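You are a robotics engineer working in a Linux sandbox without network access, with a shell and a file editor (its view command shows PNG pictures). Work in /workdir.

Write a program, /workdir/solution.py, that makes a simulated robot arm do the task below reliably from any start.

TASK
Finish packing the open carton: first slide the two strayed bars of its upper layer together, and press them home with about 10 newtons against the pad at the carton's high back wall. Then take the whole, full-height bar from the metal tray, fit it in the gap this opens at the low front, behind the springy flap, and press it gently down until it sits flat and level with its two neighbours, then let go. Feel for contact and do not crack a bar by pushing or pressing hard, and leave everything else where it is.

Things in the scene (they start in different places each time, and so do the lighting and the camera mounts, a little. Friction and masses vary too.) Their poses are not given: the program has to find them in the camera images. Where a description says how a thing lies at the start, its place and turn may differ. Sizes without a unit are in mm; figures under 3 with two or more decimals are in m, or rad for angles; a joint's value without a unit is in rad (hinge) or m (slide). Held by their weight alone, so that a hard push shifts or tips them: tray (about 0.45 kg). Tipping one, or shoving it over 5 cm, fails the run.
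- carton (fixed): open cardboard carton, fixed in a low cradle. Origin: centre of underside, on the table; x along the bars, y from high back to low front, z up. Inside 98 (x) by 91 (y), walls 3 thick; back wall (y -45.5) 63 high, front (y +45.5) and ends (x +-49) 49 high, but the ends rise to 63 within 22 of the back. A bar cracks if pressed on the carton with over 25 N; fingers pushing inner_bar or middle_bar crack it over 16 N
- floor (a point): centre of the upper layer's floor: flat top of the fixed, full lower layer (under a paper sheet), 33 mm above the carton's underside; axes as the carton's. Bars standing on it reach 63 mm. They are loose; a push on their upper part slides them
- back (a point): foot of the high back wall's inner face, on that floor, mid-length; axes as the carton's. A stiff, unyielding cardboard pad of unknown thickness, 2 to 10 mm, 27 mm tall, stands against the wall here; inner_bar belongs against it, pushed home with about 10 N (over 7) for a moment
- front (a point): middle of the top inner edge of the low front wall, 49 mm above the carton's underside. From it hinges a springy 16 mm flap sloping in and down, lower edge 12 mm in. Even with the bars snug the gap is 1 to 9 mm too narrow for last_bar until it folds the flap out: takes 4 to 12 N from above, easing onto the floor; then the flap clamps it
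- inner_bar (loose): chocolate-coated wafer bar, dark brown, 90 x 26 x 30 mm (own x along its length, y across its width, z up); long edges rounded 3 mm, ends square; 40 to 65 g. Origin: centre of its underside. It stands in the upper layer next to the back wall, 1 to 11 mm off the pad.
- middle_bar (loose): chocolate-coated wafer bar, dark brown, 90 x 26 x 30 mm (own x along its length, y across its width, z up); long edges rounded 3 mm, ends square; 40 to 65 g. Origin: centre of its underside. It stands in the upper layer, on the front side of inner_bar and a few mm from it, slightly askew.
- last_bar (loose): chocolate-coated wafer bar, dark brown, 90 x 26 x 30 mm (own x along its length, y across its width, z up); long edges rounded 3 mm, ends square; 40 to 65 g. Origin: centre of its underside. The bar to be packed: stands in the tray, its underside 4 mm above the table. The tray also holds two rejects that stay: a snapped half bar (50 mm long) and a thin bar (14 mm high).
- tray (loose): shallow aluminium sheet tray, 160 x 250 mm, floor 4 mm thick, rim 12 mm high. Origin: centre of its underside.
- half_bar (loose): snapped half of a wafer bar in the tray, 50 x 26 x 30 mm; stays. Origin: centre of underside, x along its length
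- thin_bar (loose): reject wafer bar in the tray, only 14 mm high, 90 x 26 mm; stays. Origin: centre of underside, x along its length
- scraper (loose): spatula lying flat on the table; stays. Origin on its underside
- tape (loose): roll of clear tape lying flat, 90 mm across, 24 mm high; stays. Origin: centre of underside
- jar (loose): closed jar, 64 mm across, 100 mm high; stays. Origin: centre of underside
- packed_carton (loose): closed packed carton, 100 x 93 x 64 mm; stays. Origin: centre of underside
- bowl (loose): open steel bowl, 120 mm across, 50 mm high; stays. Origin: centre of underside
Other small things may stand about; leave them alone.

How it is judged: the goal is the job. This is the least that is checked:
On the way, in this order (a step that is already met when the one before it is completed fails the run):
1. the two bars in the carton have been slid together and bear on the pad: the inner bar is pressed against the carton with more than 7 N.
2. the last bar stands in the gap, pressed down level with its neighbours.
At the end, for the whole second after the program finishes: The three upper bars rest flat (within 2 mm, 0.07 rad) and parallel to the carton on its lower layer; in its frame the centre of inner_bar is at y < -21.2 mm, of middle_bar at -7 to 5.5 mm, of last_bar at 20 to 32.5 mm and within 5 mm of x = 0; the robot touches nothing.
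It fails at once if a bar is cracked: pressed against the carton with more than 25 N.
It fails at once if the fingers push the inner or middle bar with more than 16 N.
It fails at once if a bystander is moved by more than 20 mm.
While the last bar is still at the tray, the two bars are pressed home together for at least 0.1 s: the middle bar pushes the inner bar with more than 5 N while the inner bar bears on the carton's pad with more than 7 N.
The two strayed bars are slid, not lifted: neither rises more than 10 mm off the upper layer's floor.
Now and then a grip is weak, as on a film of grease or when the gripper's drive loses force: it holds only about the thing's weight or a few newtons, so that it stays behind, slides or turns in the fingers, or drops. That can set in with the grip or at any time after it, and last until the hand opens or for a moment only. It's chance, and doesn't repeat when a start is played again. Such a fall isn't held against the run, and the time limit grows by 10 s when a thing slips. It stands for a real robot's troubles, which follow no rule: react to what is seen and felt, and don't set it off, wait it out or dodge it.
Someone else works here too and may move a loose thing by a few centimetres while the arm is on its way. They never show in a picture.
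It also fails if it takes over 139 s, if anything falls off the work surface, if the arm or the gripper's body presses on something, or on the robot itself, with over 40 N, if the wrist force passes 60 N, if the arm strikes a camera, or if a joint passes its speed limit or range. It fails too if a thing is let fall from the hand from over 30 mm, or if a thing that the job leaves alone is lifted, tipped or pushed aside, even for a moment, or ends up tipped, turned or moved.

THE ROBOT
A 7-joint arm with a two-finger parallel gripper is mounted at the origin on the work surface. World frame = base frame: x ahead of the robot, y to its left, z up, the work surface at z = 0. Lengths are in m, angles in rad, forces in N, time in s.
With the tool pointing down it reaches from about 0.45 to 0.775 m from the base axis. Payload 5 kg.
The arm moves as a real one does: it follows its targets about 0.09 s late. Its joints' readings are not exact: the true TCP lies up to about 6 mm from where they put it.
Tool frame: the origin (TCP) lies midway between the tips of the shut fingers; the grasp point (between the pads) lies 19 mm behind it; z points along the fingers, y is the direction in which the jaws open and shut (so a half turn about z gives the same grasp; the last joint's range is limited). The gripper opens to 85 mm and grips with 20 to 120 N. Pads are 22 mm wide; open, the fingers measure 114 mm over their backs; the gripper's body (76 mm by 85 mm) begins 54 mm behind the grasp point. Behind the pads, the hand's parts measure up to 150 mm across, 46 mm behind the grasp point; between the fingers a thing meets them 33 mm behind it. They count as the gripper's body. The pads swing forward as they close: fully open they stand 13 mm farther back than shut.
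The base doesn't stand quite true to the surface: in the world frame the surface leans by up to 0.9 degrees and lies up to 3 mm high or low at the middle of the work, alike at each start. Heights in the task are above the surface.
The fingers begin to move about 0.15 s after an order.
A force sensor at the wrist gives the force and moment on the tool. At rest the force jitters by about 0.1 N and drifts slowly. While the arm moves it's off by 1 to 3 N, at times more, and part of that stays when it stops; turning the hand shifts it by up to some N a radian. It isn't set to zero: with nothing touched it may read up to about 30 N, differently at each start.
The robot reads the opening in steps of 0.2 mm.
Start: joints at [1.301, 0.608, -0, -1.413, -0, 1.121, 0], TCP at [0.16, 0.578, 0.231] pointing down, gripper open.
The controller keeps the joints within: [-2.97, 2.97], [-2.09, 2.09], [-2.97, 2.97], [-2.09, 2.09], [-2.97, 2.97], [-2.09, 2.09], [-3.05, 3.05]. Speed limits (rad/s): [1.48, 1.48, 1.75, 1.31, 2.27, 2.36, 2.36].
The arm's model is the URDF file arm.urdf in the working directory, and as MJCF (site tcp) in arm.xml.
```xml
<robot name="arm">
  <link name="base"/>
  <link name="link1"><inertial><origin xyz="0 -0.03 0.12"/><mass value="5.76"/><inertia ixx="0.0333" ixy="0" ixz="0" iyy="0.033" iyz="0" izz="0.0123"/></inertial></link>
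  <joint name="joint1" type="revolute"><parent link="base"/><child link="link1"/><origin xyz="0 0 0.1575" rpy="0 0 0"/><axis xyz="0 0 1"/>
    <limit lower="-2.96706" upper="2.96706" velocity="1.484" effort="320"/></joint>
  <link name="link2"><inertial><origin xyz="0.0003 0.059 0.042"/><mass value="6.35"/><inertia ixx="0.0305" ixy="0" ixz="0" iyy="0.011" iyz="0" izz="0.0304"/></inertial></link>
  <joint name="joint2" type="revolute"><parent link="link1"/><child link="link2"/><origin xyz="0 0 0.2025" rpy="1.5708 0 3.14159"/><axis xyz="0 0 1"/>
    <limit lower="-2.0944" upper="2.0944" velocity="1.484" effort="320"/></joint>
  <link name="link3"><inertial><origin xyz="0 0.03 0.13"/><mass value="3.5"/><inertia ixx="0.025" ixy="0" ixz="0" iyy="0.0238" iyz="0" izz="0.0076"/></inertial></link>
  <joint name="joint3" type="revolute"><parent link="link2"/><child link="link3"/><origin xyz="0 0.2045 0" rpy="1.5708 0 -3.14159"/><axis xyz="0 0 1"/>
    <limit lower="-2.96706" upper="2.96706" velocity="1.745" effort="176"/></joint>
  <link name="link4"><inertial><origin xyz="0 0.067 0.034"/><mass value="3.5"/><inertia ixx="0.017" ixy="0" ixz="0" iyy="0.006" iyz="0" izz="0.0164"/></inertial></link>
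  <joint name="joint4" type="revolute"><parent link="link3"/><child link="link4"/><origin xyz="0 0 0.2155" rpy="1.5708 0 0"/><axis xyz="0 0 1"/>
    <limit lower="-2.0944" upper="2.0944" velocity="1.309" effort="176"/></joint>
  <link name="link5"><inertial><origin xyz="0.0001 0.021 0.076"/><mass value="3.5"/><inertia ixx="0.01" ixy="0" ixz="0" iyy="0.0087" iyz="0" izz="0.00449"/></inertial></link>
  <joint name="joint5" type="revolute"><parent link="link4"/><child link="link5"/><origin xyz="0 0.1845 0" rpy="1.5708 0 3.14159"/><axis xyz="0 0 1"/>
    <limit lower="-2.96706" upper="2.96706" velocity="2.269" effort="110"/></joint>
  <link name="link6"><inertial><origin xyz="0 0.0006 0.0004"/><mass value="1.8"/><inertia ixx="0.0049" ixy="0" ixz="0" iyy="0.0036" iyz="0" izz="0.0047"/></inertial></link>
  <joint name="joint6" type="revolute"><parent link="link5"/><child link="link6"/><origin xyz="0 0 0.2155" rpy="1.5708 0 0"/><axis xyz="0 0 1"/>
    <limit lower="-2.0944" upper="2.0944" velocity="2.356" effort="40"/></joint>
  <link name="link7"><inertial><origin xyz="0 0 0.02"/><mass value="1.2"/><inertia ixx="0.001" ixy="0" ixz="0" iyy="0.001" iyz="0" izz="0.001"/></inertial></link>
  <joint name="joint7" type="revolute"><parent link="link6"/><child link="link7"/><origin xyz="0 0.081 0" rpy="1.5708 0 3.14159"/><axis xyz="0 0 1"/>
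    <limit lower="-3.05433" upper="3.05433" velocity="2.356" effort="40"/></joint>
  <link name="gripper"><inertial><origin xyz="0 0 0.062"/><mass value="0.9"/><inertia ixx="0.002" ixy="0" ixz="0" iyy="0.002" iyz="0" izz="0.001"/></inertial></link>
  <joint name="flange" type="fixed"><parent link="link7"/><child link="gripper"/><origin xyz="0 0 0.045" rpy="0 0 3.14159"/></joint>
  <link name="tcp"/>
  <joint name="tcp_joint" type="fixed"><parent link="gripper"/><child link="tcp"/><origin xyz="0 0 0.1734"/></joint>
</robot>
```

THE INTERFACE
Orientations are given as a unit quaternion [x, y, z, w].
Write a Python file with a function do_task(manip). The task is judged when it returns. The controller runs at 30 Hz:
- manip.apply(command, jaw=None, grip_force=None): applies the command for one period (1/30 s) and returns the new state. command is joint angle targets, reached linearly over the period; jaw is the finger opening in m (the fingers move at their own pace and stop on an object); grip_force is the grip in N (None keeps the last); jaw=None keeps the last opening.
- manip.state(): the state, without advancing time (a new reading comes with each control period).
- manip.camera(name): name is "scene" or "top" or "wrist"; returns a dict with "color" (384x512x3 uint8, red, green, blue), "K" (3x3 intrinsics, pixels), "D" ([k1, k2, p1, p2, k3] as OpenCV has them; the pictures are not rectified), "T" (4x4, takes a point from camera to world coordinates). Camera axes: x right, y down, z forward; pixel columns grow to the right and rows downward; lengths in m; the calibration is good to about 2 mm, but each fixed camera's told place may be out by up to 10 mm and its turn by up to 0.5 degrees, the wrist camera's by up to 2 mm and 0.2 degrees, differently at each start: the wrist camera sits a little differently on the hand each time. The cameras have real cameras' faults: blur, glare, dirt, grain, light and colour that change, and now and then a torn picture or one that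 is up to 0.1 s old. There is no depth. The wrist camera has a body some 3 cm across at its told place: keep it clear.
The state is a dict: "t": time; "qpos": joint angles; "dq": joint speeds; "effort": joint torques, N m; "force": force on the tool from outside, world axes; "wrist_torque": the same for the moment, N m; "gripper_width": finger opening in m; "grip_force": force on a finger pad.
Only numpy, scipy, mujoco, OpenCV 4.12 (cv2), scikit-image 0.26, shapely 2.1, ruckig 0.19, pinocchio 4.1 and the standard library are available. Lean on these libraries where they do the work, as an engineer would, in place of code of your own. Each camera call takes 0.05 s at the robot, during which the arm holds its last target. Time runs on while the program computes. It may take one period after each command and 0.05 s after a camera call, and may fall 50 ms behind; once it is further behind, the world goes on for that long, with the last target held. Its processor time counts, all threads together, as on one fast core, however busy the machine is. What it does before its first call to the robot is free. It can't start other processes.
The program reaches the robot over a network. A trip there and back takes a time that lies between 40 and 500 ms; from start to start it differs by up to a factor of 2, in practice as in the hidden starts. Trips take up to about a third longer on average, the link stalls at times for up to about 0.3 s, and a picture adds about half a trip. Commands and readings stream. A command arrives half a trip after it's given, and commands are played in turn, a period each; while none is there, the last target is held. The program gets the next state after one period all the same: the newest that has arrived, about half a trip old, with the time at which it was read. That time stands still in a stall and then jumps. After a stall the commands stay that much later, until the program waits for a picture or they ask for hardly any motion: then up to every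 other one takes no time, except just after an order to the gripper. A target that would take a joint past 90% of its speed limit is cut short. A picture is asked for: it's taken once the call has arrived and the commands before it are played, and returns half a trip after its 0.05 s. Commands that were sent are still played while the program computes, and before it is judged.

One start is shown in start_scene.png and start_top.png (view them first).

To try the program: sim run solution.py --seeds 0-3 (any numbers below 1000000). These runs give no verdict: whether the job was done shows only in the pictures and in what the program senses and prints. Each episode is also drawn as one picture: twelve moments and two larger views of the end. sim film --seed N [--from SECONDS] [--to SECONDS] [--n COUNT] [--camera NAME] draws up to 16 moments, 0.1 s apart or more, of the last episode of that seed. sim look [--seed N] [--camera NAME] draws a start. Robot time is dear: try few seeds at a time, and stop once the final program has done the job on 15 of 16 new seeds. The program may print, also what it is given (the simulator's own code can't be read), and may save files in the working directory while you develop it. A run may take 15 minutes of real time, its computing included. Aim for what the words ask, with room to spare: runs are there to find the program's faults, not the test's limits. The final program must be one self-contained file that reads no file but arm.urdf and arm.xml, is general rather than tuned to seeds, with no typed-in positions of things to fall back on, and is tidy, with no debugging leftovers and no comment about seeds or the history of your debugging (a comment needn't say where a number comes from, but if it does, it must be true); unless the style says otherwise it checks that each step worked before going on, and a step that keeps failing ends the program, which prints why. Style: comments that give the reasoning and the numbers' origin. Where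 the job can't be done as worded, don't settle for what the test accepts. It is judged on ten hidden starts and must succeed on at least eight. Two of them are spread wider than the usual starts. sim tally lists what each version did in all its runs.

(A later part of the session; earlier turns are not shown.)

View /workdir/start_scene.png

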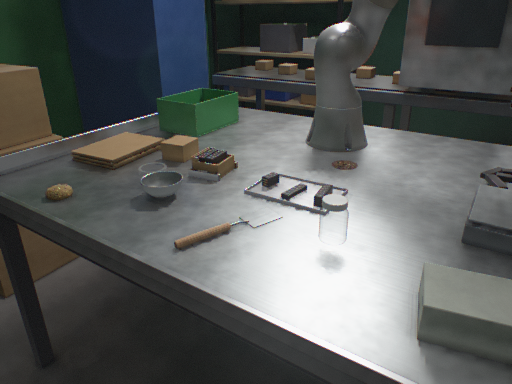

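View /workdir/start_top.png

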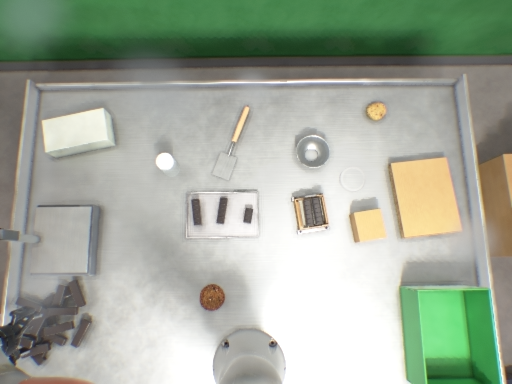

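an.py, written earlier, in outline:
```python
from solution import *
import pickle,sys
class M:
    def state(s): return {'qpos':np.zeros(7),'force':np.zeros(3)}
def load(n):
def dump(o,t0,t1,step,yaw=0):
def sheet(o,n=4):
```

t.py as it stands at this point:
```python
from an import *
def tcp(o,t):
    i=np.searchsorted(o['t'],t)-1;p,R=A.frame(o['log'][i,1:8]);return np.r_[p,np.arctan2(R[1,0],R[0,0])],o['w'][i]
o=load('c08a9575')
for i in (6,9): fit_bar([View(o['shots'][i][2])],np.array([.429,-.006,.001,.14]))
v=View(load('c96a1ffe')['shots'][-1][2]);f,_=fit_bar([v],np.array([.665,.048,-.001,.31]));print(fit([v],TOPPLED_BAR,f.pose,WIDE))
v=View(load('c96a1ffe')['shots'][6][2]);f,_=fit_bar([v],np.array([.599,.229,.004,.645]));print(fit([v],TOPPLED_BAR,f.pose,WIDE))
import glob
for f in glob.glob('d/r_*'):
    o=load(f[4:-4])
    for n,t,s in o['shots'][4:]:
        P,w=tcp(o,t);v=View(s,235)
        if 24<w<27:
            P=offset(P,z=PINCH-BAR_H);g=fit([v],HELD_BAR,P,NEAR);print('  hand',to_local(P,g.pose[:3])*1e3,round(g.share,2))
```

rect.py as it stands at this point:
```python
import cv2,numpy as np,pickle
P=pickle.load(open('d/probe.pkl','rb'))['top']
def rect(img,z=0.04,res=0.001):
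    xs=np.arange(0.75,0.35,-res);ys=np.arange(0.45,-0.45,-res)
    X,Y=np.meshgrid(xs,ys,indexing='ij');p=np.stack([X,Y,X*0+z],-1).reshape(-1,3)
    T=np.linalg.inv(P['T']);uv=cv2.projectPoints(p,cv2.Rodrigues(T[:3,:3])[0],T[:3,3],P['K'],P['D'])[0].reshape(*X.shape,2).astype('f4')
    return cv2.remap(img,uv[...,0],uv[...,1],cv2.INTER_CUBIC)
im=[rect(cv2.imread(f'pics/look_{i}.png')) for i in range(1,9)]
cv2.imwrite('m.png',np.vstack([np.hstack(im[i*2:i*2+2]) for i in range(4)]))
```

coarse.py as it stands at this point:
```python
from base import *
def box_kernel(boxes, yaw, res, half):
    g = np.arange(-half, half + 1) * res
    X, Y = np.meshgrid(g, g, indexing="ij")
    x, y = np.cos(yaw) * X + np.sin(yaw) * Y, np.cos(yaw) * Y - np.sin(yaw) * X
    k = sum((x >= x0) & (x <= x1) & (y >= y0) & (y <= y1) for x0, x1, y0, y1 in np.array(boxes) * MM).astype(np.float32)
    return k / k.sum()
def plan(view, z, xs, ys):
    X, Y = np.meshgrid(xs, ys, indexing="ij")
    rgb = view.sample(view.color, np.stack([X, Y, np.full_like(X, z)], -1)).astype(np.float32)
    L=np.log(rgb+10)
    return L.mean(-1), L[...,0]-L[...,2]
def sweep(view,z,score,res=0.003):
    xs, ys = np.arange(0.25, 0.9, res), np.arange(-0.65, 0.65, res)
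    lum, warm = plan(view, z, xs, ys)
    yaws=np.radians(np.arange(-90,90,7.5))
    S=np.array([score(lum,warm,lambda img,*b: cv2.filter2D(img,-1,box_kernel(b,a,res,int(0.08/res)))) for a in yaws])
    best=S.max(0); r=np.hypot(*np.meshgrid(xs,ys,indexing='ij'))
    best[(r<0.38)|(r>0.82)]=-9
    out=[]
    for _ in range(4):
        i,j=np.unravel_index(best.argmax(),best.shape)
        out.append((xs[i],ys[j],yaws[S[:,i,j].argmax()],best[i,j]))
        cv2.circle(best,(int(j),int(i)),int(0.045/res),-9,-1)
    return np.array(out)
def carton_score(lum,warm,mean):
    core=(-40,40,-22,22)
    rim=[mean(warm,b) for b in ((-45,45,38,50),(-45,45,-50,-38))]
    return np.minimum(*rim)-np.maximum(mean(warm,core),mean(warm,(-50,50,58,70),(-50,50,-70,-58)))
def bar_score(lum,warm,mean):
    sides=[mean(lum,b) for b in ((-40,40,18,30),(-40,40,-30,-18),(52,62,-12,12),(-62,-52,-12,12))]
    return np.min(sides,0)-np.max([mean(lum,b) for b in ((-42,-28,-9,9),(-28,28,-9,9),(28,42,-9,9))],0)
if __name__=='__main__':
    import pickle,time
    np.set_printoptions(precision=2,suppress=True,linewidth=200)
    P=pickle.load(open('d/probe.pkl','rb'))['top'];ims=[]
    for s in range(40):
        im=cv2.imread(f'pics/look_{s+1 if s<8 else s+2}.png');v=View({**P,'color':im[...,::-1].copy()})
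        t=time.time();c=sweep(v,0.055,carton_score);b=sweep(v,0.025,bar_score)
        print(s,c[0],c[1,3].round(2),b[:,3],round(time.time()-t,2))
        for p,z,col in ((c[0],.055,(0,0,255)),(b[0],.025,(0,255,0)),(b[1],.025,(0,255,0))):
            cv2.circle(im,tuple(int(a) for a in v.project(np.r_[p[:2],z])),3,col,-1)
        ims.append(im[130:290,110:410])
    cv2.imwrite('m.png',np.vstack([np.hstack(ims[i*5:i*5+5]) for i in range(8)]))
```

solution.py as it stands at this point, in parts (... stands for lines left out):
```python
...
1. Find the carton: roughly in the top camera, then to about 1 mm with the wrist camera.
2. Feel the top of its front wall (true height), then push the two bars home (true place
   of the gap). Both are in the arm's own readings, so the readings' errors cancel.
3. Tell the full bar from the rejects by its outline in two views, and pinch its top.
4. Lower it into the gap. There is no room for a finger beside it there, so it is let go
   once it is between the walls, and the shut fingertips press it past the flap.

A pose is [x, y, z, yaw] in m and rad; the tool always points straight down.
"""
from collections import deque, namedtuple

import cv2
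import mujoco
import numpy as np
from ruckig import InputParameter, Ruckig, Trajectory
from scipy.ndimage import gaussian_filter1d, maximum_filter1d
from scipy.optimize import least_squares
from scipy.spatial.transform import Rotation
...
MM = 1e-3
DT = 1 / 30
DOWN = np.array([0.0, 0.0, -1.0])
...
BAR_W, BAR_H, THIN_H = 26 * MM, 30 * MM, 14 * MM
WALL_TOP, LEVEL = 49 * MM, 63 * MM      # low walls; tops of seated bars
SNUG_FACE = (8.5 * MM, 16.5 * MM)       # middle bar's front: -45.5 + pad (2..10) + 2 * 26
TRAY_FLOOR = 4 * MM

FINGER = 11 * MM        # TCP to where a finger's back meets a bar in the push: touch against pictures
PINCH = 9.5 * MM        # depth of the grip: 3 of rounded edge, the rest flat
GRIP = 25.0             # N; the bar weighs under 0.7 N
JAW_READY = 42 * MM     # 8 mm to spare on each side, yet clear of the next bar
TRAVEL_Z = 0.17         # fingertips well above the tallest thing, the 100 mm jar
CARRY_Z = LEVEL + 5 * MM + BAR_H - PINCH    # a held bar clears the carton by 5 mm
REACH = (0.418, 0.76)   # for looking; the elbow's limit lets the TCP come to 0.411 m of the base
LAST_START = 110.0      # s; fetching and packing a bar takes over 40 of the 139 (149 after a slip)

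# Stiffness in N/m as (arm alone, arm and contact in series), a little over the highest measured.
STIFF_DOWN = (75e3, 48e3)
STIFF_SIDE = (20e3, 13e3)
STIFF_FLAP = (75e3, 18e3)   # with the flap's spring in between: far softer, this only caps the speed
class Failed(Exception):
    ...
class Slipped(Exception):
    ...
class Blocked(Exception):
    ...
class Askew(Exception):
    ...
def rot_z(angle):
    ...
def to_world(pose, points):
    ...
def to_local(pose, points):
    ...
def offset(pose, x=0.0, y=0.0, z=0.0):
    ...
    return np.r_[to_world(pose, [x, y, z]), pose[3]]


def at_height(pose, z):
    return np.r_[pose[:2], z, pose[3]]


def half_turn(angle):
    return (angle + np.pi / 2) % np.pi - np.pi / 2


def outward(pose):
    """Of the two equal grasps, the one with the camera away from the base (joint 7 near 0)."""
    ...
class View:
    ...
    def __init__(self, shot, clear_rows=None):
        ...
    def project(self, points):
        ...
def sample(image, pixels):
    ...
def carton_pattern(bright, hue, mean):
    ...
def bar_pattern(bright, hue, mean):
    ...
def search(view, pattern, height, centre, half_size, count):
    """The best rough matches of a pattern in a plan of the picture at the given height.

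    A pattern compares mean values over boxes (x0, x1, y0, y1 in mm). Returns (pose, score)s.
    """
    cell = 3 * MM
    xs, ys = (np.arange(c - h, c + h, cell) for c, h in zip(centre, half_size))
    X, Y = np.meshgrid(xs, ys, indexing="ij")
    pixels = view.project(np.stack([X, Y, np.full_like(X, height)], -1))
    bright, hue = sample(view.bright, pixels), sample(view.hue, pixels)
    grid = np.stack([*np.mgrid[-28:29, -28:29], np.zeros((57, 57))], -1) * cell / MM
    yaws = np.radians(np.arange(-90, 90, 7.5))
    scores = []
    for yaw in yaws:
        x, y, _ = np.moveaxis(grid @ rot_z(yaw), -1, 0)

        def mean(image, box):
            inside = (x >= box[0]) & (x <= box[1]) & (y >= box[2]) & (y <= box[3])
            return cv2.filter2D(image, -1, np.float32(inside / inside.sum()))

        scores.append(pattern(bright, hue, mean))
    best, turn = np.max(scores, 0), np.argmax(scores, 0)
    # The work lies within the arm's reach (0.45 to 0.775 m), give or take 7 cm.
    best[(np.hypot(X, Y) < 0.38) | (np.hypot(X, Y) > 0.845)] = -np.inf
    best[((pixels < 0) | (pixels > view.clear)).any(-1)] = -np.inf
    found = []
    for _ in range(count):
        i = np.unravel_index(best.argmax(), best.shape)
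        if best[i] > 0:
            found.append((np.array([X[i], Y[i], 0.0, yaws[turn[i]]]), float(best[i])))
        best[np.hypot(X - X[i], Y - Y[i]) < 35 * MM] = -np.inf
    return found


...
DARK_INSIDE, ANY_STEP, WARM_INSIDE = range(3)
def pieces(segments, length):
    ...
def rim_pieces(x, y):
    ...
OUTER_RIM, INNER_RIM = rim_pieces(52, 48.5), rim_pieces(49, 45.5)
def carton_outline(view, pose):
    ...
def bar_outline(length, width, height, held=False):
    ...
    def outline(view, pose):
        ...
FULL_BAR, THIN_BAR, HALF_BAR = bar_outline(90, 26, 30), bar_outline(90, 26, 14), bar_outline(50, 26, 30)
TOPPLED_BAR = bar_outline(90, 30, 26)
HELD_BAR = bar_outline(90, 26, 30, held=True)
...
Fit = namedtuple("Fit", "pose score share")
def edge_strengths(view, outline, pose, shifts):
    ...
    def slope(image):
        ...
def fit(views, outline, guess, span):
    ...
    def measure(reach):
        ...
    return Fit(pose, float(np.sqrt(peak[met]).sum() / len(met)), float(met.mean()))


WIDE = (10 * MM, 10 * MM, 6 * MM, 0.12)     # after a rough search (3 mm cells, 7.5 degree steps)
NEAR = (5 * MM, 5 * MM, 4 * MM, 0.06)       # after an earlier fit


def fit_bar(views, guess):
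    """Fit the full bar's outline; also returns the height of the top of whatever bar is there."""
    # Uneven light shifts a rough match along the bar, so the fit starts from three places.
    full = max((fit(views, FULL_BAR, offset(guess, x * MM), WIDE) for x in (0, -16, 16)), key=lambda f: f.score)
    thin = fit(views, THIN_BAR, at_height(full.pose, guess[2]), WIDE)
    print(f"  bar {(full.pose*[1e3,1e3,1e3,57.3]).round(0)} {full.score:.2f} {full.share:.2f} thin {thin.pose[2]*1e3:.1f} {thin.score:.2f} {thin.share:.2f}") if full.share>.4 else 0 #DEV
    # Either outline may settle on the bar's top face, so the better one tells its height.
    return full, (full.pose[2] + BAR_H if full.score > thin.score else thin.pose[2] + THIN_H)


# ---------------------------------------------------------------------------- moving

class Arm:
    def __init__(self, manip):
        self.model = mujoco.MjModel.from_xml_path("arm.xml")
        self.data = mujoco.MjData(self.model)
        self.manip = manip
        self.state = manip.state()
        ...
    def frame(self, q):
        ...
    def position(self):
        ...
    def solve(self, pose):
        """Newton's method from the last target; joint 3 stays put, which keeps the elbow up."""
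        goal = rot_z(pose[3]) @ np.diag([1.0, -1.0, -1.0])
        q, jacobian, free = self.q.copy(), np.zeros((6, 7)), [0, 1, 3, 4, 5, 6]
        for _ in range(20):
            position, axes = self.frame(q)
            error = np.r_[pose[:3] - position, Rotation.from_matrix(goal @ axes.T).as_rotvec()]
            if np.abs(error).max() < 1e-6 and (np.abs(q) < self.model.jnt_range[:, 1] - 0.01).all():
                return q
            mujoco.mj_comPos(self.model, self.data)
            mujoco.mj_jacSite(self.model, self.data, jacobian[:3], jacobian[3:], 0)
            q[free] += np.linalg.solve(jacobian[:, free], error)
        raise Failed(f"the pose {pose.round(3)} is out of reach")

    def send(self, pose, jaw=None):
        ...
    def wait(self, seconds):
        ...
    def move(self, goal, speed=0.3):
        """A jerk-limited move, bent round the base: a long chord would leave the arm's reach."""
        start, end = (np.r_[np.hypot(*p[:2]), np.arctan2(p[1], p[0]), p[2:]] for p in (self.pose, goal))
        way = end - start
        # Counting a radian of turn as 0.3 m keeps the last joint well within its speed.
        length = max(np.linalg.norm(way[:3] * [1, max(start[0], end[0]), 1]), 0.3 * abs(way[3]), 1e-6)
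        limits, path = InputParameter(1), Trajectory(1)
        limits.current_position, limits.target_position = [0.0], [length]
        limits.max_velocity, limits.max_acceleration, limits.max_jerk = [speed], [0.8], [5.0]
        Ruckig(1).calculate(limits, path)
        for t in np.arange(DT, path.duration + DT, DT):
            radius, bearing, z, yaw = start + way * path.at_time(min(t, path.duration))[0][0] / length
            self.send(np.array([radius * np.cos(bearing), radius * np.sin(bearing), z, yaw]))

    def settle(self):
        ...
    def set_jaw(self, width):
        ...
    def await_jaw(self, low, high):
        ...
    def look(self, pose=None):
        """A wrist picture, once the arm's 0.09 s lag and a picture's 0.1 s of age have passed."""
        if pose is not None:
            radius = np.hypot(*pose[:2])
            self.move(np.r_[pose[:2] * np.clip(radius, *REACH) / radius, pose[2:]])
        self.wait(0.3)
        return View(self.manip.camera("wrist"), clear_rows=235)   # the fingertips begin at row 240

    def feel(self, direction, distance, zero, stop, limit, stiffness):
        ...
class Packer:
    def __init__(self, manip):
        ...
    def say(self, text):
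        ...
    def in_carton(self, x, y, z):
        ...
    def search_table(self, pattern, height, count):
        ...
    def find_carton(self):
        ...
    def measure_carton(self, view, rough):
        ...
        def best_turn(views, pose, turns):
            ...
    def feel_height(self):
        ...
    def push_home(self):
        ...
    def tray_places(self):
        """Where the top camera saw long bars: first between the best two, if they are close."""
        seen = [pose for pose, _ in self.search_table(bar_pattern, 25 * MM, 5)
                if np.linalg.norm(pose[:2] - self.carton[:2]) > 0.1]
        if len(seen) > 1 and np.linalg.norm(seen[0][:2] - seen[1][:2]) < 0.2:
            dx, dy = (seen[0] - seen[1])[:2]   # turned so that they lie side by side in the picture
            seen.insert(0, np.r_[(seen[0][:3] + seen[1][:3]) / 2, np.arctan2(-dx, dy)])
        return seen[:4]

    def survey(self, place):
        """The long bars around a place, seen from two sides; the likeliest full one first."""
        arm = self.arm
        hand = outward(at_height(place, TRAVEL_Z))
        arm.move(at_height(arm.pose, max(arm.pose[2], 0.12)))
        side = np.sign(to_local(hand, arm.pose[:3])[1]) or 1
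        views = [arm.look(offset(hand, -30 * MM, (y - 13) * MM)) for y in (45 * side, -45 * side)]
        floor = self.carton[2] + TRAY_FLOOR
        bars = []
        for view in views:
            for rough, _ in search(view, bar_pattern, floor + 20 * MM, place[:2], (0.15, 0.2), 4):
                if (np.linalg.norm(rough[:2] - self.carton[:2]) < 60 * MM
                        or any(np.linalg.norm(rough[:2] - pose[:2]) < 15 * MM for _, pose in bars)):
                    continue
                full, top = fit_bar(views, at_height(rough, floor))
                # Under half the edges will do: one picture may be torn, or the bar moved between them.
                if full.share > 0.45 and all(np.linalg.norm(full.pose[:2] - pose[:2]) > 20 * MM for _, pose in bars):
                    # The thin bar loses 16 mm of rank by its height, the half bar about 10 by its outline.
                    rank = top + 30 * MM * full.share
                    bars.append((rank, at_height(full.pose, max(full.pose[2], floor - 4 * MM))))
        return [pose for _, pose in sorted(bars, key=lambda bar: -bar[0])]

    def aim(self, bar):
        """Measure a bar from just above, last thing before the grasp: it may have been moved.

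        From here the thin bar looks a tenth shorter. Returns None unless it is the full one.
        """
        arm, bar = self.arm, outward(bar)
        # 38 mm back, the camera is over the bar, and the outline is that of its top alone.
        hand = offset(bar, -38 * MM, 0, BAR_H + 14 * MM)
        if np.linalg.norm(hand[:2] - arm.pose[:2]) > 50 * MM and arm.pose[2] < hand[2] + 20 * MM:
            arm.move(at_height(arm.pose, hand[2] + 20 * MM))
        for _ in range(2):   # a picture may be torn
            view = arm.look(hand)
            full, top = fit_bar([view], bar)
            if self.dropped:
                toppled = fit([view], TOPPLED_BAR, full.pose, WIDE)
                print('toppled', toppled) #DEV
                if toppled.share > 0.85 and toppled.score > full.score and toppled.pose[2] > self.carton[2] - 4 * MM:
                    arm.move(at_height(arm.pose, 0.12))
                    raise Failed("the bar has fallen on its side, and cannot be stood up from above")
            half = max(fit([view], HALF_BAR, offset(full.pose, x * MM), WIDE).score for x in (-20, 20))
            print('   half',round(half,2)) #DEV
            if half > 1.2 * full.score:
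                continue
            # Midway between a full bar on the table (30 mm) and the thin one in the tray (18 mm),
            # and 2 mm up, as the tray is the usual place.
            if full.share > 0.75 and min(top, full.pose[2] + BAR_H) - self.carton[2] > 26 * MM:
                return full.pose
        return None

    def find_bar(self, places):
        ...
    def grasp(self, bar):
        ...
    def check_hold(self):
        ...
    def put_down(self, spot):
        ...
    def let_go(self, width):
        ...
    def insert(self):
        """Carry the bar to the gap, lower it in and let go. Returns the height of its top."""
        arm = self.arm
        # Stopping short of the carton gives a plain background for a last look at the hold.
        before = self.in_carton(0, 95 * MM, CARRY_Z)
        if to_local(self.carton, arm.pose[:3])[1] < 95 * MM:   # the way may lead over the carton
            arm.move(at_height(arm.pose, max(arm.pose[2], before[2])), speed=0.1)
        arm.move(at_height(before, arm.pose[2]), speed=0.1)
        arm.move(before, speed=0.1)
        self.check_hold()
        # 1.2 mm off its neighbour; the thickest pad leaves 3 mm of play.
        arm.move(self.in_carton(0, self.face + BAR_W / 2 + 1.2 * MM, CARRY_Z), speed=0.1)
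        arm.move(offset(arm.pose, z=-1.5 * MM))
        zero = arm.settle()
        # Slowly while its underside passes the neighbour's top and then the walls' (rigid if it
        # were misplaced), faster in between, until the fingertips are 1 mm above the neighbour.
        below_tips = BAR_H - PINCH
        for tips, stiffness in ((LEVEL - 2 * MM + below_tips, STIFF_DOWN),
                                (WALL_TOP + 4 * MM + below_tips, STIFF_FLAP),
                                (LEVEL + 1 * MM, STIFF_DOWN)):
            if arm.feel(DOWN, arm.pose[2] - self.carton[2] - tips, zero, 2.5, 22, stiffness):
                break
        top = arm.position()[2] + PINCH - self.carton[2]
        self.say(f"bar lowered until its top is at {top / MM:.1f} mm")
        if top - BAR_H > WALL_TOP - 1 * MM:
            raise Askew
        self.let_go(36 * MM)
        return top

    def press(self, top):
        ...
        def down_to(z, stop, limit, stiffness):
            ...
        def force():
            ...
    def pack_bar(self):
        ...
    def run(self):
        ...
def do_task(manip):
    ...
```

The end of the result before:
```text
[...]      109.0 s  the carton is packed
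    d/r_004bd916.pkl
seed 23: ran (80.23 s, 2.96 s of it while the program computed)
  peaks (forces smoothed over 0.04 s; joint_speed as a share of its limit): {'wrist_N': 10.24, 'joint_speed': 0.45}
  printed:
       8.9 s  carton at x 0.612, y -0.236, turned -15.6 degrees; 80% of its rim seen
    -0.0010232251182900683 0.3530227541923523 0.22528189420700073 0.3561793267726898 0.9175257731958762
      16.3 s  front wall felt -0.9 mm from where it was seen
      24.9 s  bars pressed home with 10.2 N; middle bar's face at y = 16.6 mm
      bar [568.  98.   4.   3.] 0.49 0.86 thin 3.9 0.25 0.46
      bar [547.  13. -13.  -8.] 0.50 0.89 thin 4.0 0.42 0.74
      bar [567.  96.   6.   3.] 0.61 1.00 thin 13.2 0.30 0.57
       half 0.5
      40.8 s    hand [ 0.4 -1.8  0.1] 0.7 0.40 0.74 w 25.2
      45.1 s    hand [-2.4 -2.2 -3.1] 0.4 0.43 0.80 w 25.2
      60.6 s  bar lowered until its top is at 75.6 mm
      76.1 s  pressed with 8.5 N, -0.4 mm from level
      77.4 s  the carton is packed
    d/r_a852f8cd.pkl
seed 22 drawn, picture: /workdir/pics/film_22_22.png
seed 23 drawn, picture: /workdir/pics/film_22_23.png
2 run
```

```bash
cd /workdir; sim film --seed 18 --from 33 --to 38.4 --n 12 --camera wrist; python -c "
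from an import *
o=load('004bd916');S=o['shots'];o['shots']=[0,S[0],S[4],S[5],S[6]]+S[-7:-3];sheet(o)"; ls -t pics | head -2
```

View /workdir/pics/film_20_18.png

View /workdir/m.png

```text
picture: /workdir/pics/part_1_18.png
part_1_18.png
film_22_23.png
```

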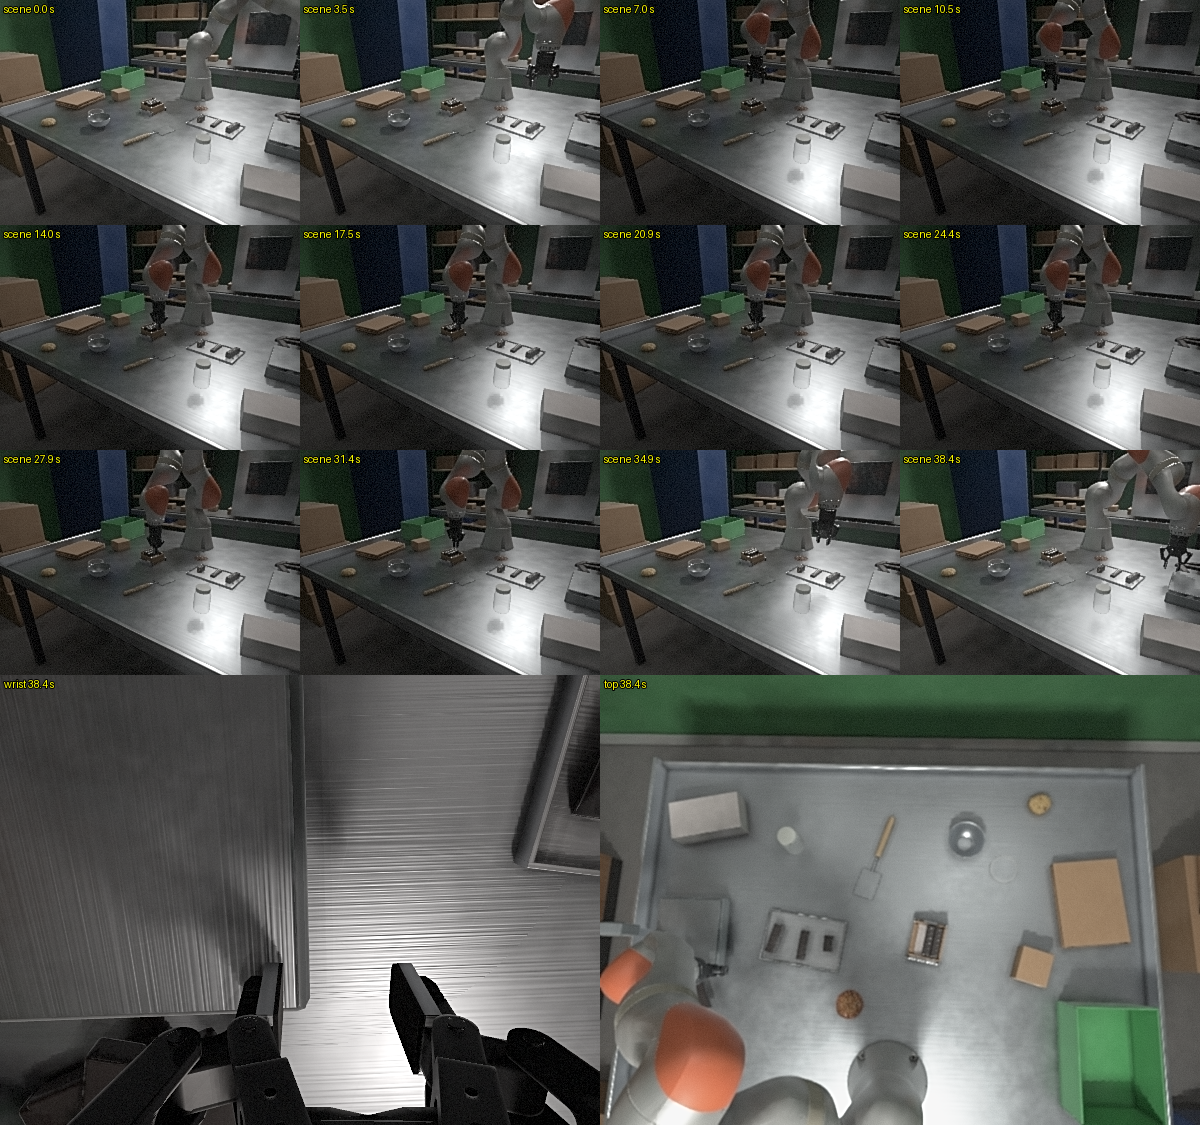

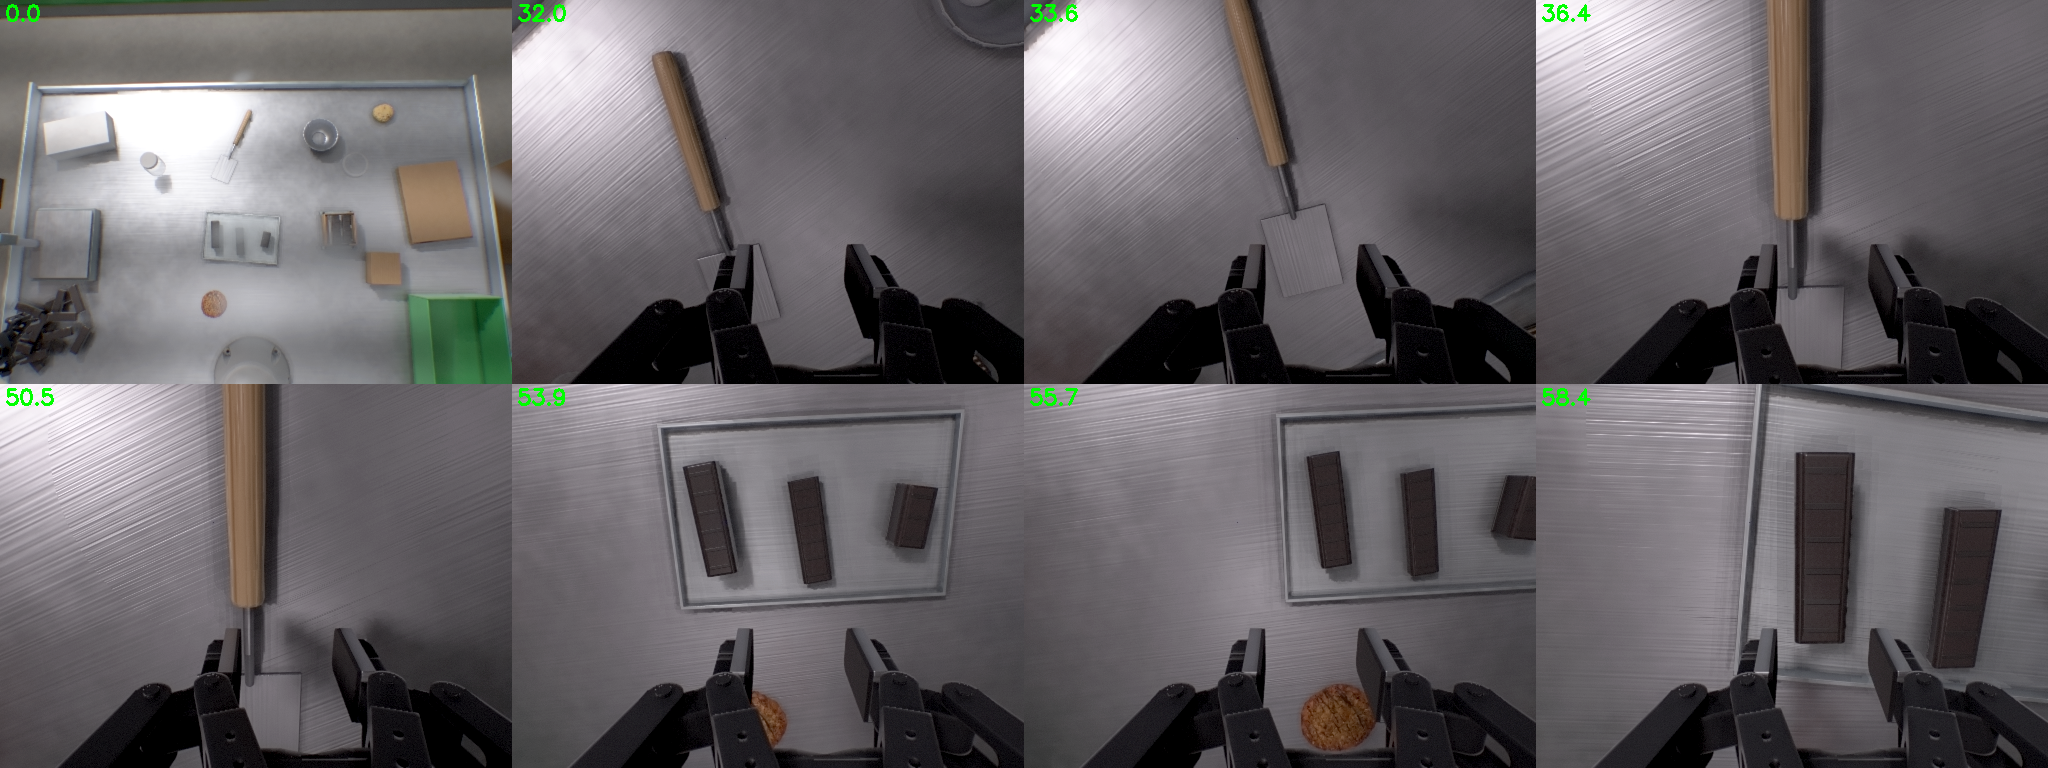

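```bash
cd /workdir; python - <<'E'
s=open('solution.py').read()
def R(a,b):
    global s
    assert s.count(a)==1,(a,s.count(a)); s=s.replace(a,b)
a=s.index("def fit_bar(");b=s.index("# ---------------------------------------------------------------------------- moving")
s=s[:a]+'''def fit_bar(views, guess):
    """Fit a long bar. Returns the full bar's fit, the better of full and thin, and its top's height."""
    # Uneven light shifts a rough match along the bar, so the fit starts from three places.
    full = max((fit(views, FULL_BAR, offset(guess, x * MM), WIDE) for x in (0, -16, 16)), key=lambda f: f.score)
    thin = fit(views, THIN_BAR, at_height(full.pose, guess[2]), WIDE)
    print(f"  bar {(full.pose*[1e3,1e3,1e3,57.3]).round(0)} {full.score:.2f} {full.share:.2f} thin {thin.pose[2]*1e3:.1f} {thin.score:.2f} {thin.share:.2f}") if full.share>.4 else 0 #DEV
    # Either outline may settle on the top face of either bar, so only the top's height tells.
    if full.score > thin.score:
        return full, full, full.pose[2] + BAR_H
    return full, thin, thin.pose[2] + THIN_H


'''+s[b:]
a=s.index("            for rough, _ in search(view, bar_pattern");b=s.index("        return [pose for _, pose in sorted(bars")
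s=s[:a]+'''            for rough, darkness in search(view, bar_pattern, floor + 20 * MM, place[:2], (0.15, 0.2), 4):
                known = any(np.linalg.norm(rough[:2] - pose[:2]) < 25 * MM for _, pose in bars)
                if known or darkness < 0.25 or np.linalg.norm(rough[:2] - self.carton[:2]) < 60 * MM:
                    continue
                full, best, top = fit_bar(views, at_height(rough, floor))
                # The hand goes low over what passes here. Bars score over 0.3, other things' edges
                # under 0.25; the highest a bar can be is with one end on another.
                if best.score > 0.27 and best.share > 0.55 and top < floor + BAR_H + 18 * MM:
                    # The thin bar loses 16 mm of rank by its height, the half bar about 10 by its outline.
                    rank = top + 30 * MM * best.share
                    bars.append((rank, at_height(full.pose, max(top - BAR_H, floor - 2 * MM))))
'''+s[b:]
R("full, top = fit_bar([view], bar)","full, _, top = fit_bar([view], bar)")
R("""give or take 7 cm.
    best[(np.hypot(X, Y) < 0.38) | (np.hypot(X, Y) > 0.845)]""","""give or take a few cm.
    best[(np.hypot(X, Y) < 0.38) | (np.hypot(X, Y) > 0.79)]""")
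a=s.index('        """Where the top camera saw');b=s.index("    def survey")
s=s[:a]+'''        """Where the top camera saw bars. The tray has three, so company counts for a match."""
        seen = [(pose, score) for pose, score in self.search_table(bar_pattern, 25 * MM, 7)
                if np.linalg.norm(pose[:2] - self.carton[:2]) > 0.1]
        places = []
        for pose, score in seen:
            # The tray is 250 mm long; nearer than 55 mm it would be the same thing twice.
            company = [(p, s) for p, s in seen if 0.055 < np.linalg.norm(p[:2] - pose[:2]) < 0.21]
            if company and company[0][1] > score / 2:
                other, bonus = company[0]
                dx, dy = (pose - other)[:2]   # between them, turned so that they show side by side
                pose, score = np.r_[(pose[:3] + other[:3]) / 2, np.arctan2(-dx, dy)], score + bonus / 2
            if all(np.linalg.norm(pose[:2] - p[:2]) > 0.03 for p, _ in places):
                places.append((pose, score))
        return [pose for pose, _ in sorted(places, key=lambda place: -place[1])[:4]]

'''+s[b:]
R("""REACH = (0.418, 0.76)   # for looking; the elbow's limit lets the TCP come to 0.411 m of the base""","""REACH = (0.417, 0.75)   # from the base axis, pointing down; the elbow's limit is met at 0.414""")
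R("""        goal = rot_z(pose[3]) @ np.diag([1.0, -1.0, -1.0])
""","""        # Just inside the reach the hand leans a little, which keeps the wrist (0.3 m up) outside.
        radius = np.hypot(*pose[:2])
        lean = max(0.0, REACH[0] - radius) / 0.3 * np.array([-pose[1], pose[0], 0]) / radius
        goal = Rotation.from_rotvec(lean).as_matrix() @ rot_z(pose[3]) @ np.diag([1.0, -1.0, -1.0])
""")
R("""            radius = np.hypot(*pose[:2])
            self.move(np.r_[pose[:2] * np.clip(radius, *REACH) / radius, pose[2:]])""","""            self.move(within_reach(pose))""")
R('''def half_turn(''','''def within_reach(pose):
    radius = np.hypot(*pose[:2])
    return np.r_[pose[:2] * np.clip(radius, *REACH) / radius, pose[2:]]


def half_turn(''')
R("before = self.in_carton(0, 95 * MM, CARRY_Z)","before = within_reach(self.in_carton(0, 95 * MM, CARRY_Z))")
R("""        limits, path = Input""","""        if max(start[0], end[0]) > 0.7:   # nearly stretched, the elbow turns fast
            speed = min(speed, 0.2)
        limits, path = Input""")
R("the tool always points straight down.","the tool points straight down.")
open('solution.py','w').write(s)
E
cat > t.py <<'E'
from an import *
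import glob
P=pickle.load(open('d/probe.pkl','rb'))['top']
K=Packer.__new__(Packer);ims=[]
for s in range(70):
    im=cv2.imread(f'pics/look_{s+1 if s<8 else s+2}.png');K.top=View({**P,'color':im[...,::-1].copy()})
    K.carton=K.search_table(carton_pattern,.055,1)[0][0];pl=K.tray_places()
    for p,c in ((K.carton,(0,0,255)),(pl[0],(0,255,0))): cv2.circle(im,tuple(K.top.project(p+[0,0,.03,0][:4] if 0 else np.r_[p[:2],.03]).astype(int).tolist()),4,c,-1)
    ims.append(im[160:270,110:370])
cv2.imwrite('m.png',np.vstack([np.hstack(ims[i*7:i*7+7]) for i in range(10)]))
A.q=np.array([0,.6,0,-1.9,0,.7,0.])
for r in (.42,.415,.40,.385): print(A.solve(np.array([r,0,.055,.3])))
E
python t.py
```

View /workdir/m.png

```text
[-0.    0.59  0.   -2.07 -0.    0.48 -0.3 ]
[-0.    0.59  0.   -2.08 -0.    0.48 -0.3 ]
[-0.    0.59  0.   -2.08 -0.    0.53 -0.3 ]
[-0.    0.59  0.   -2.08 -0.    0.58 -0.3 ]
```

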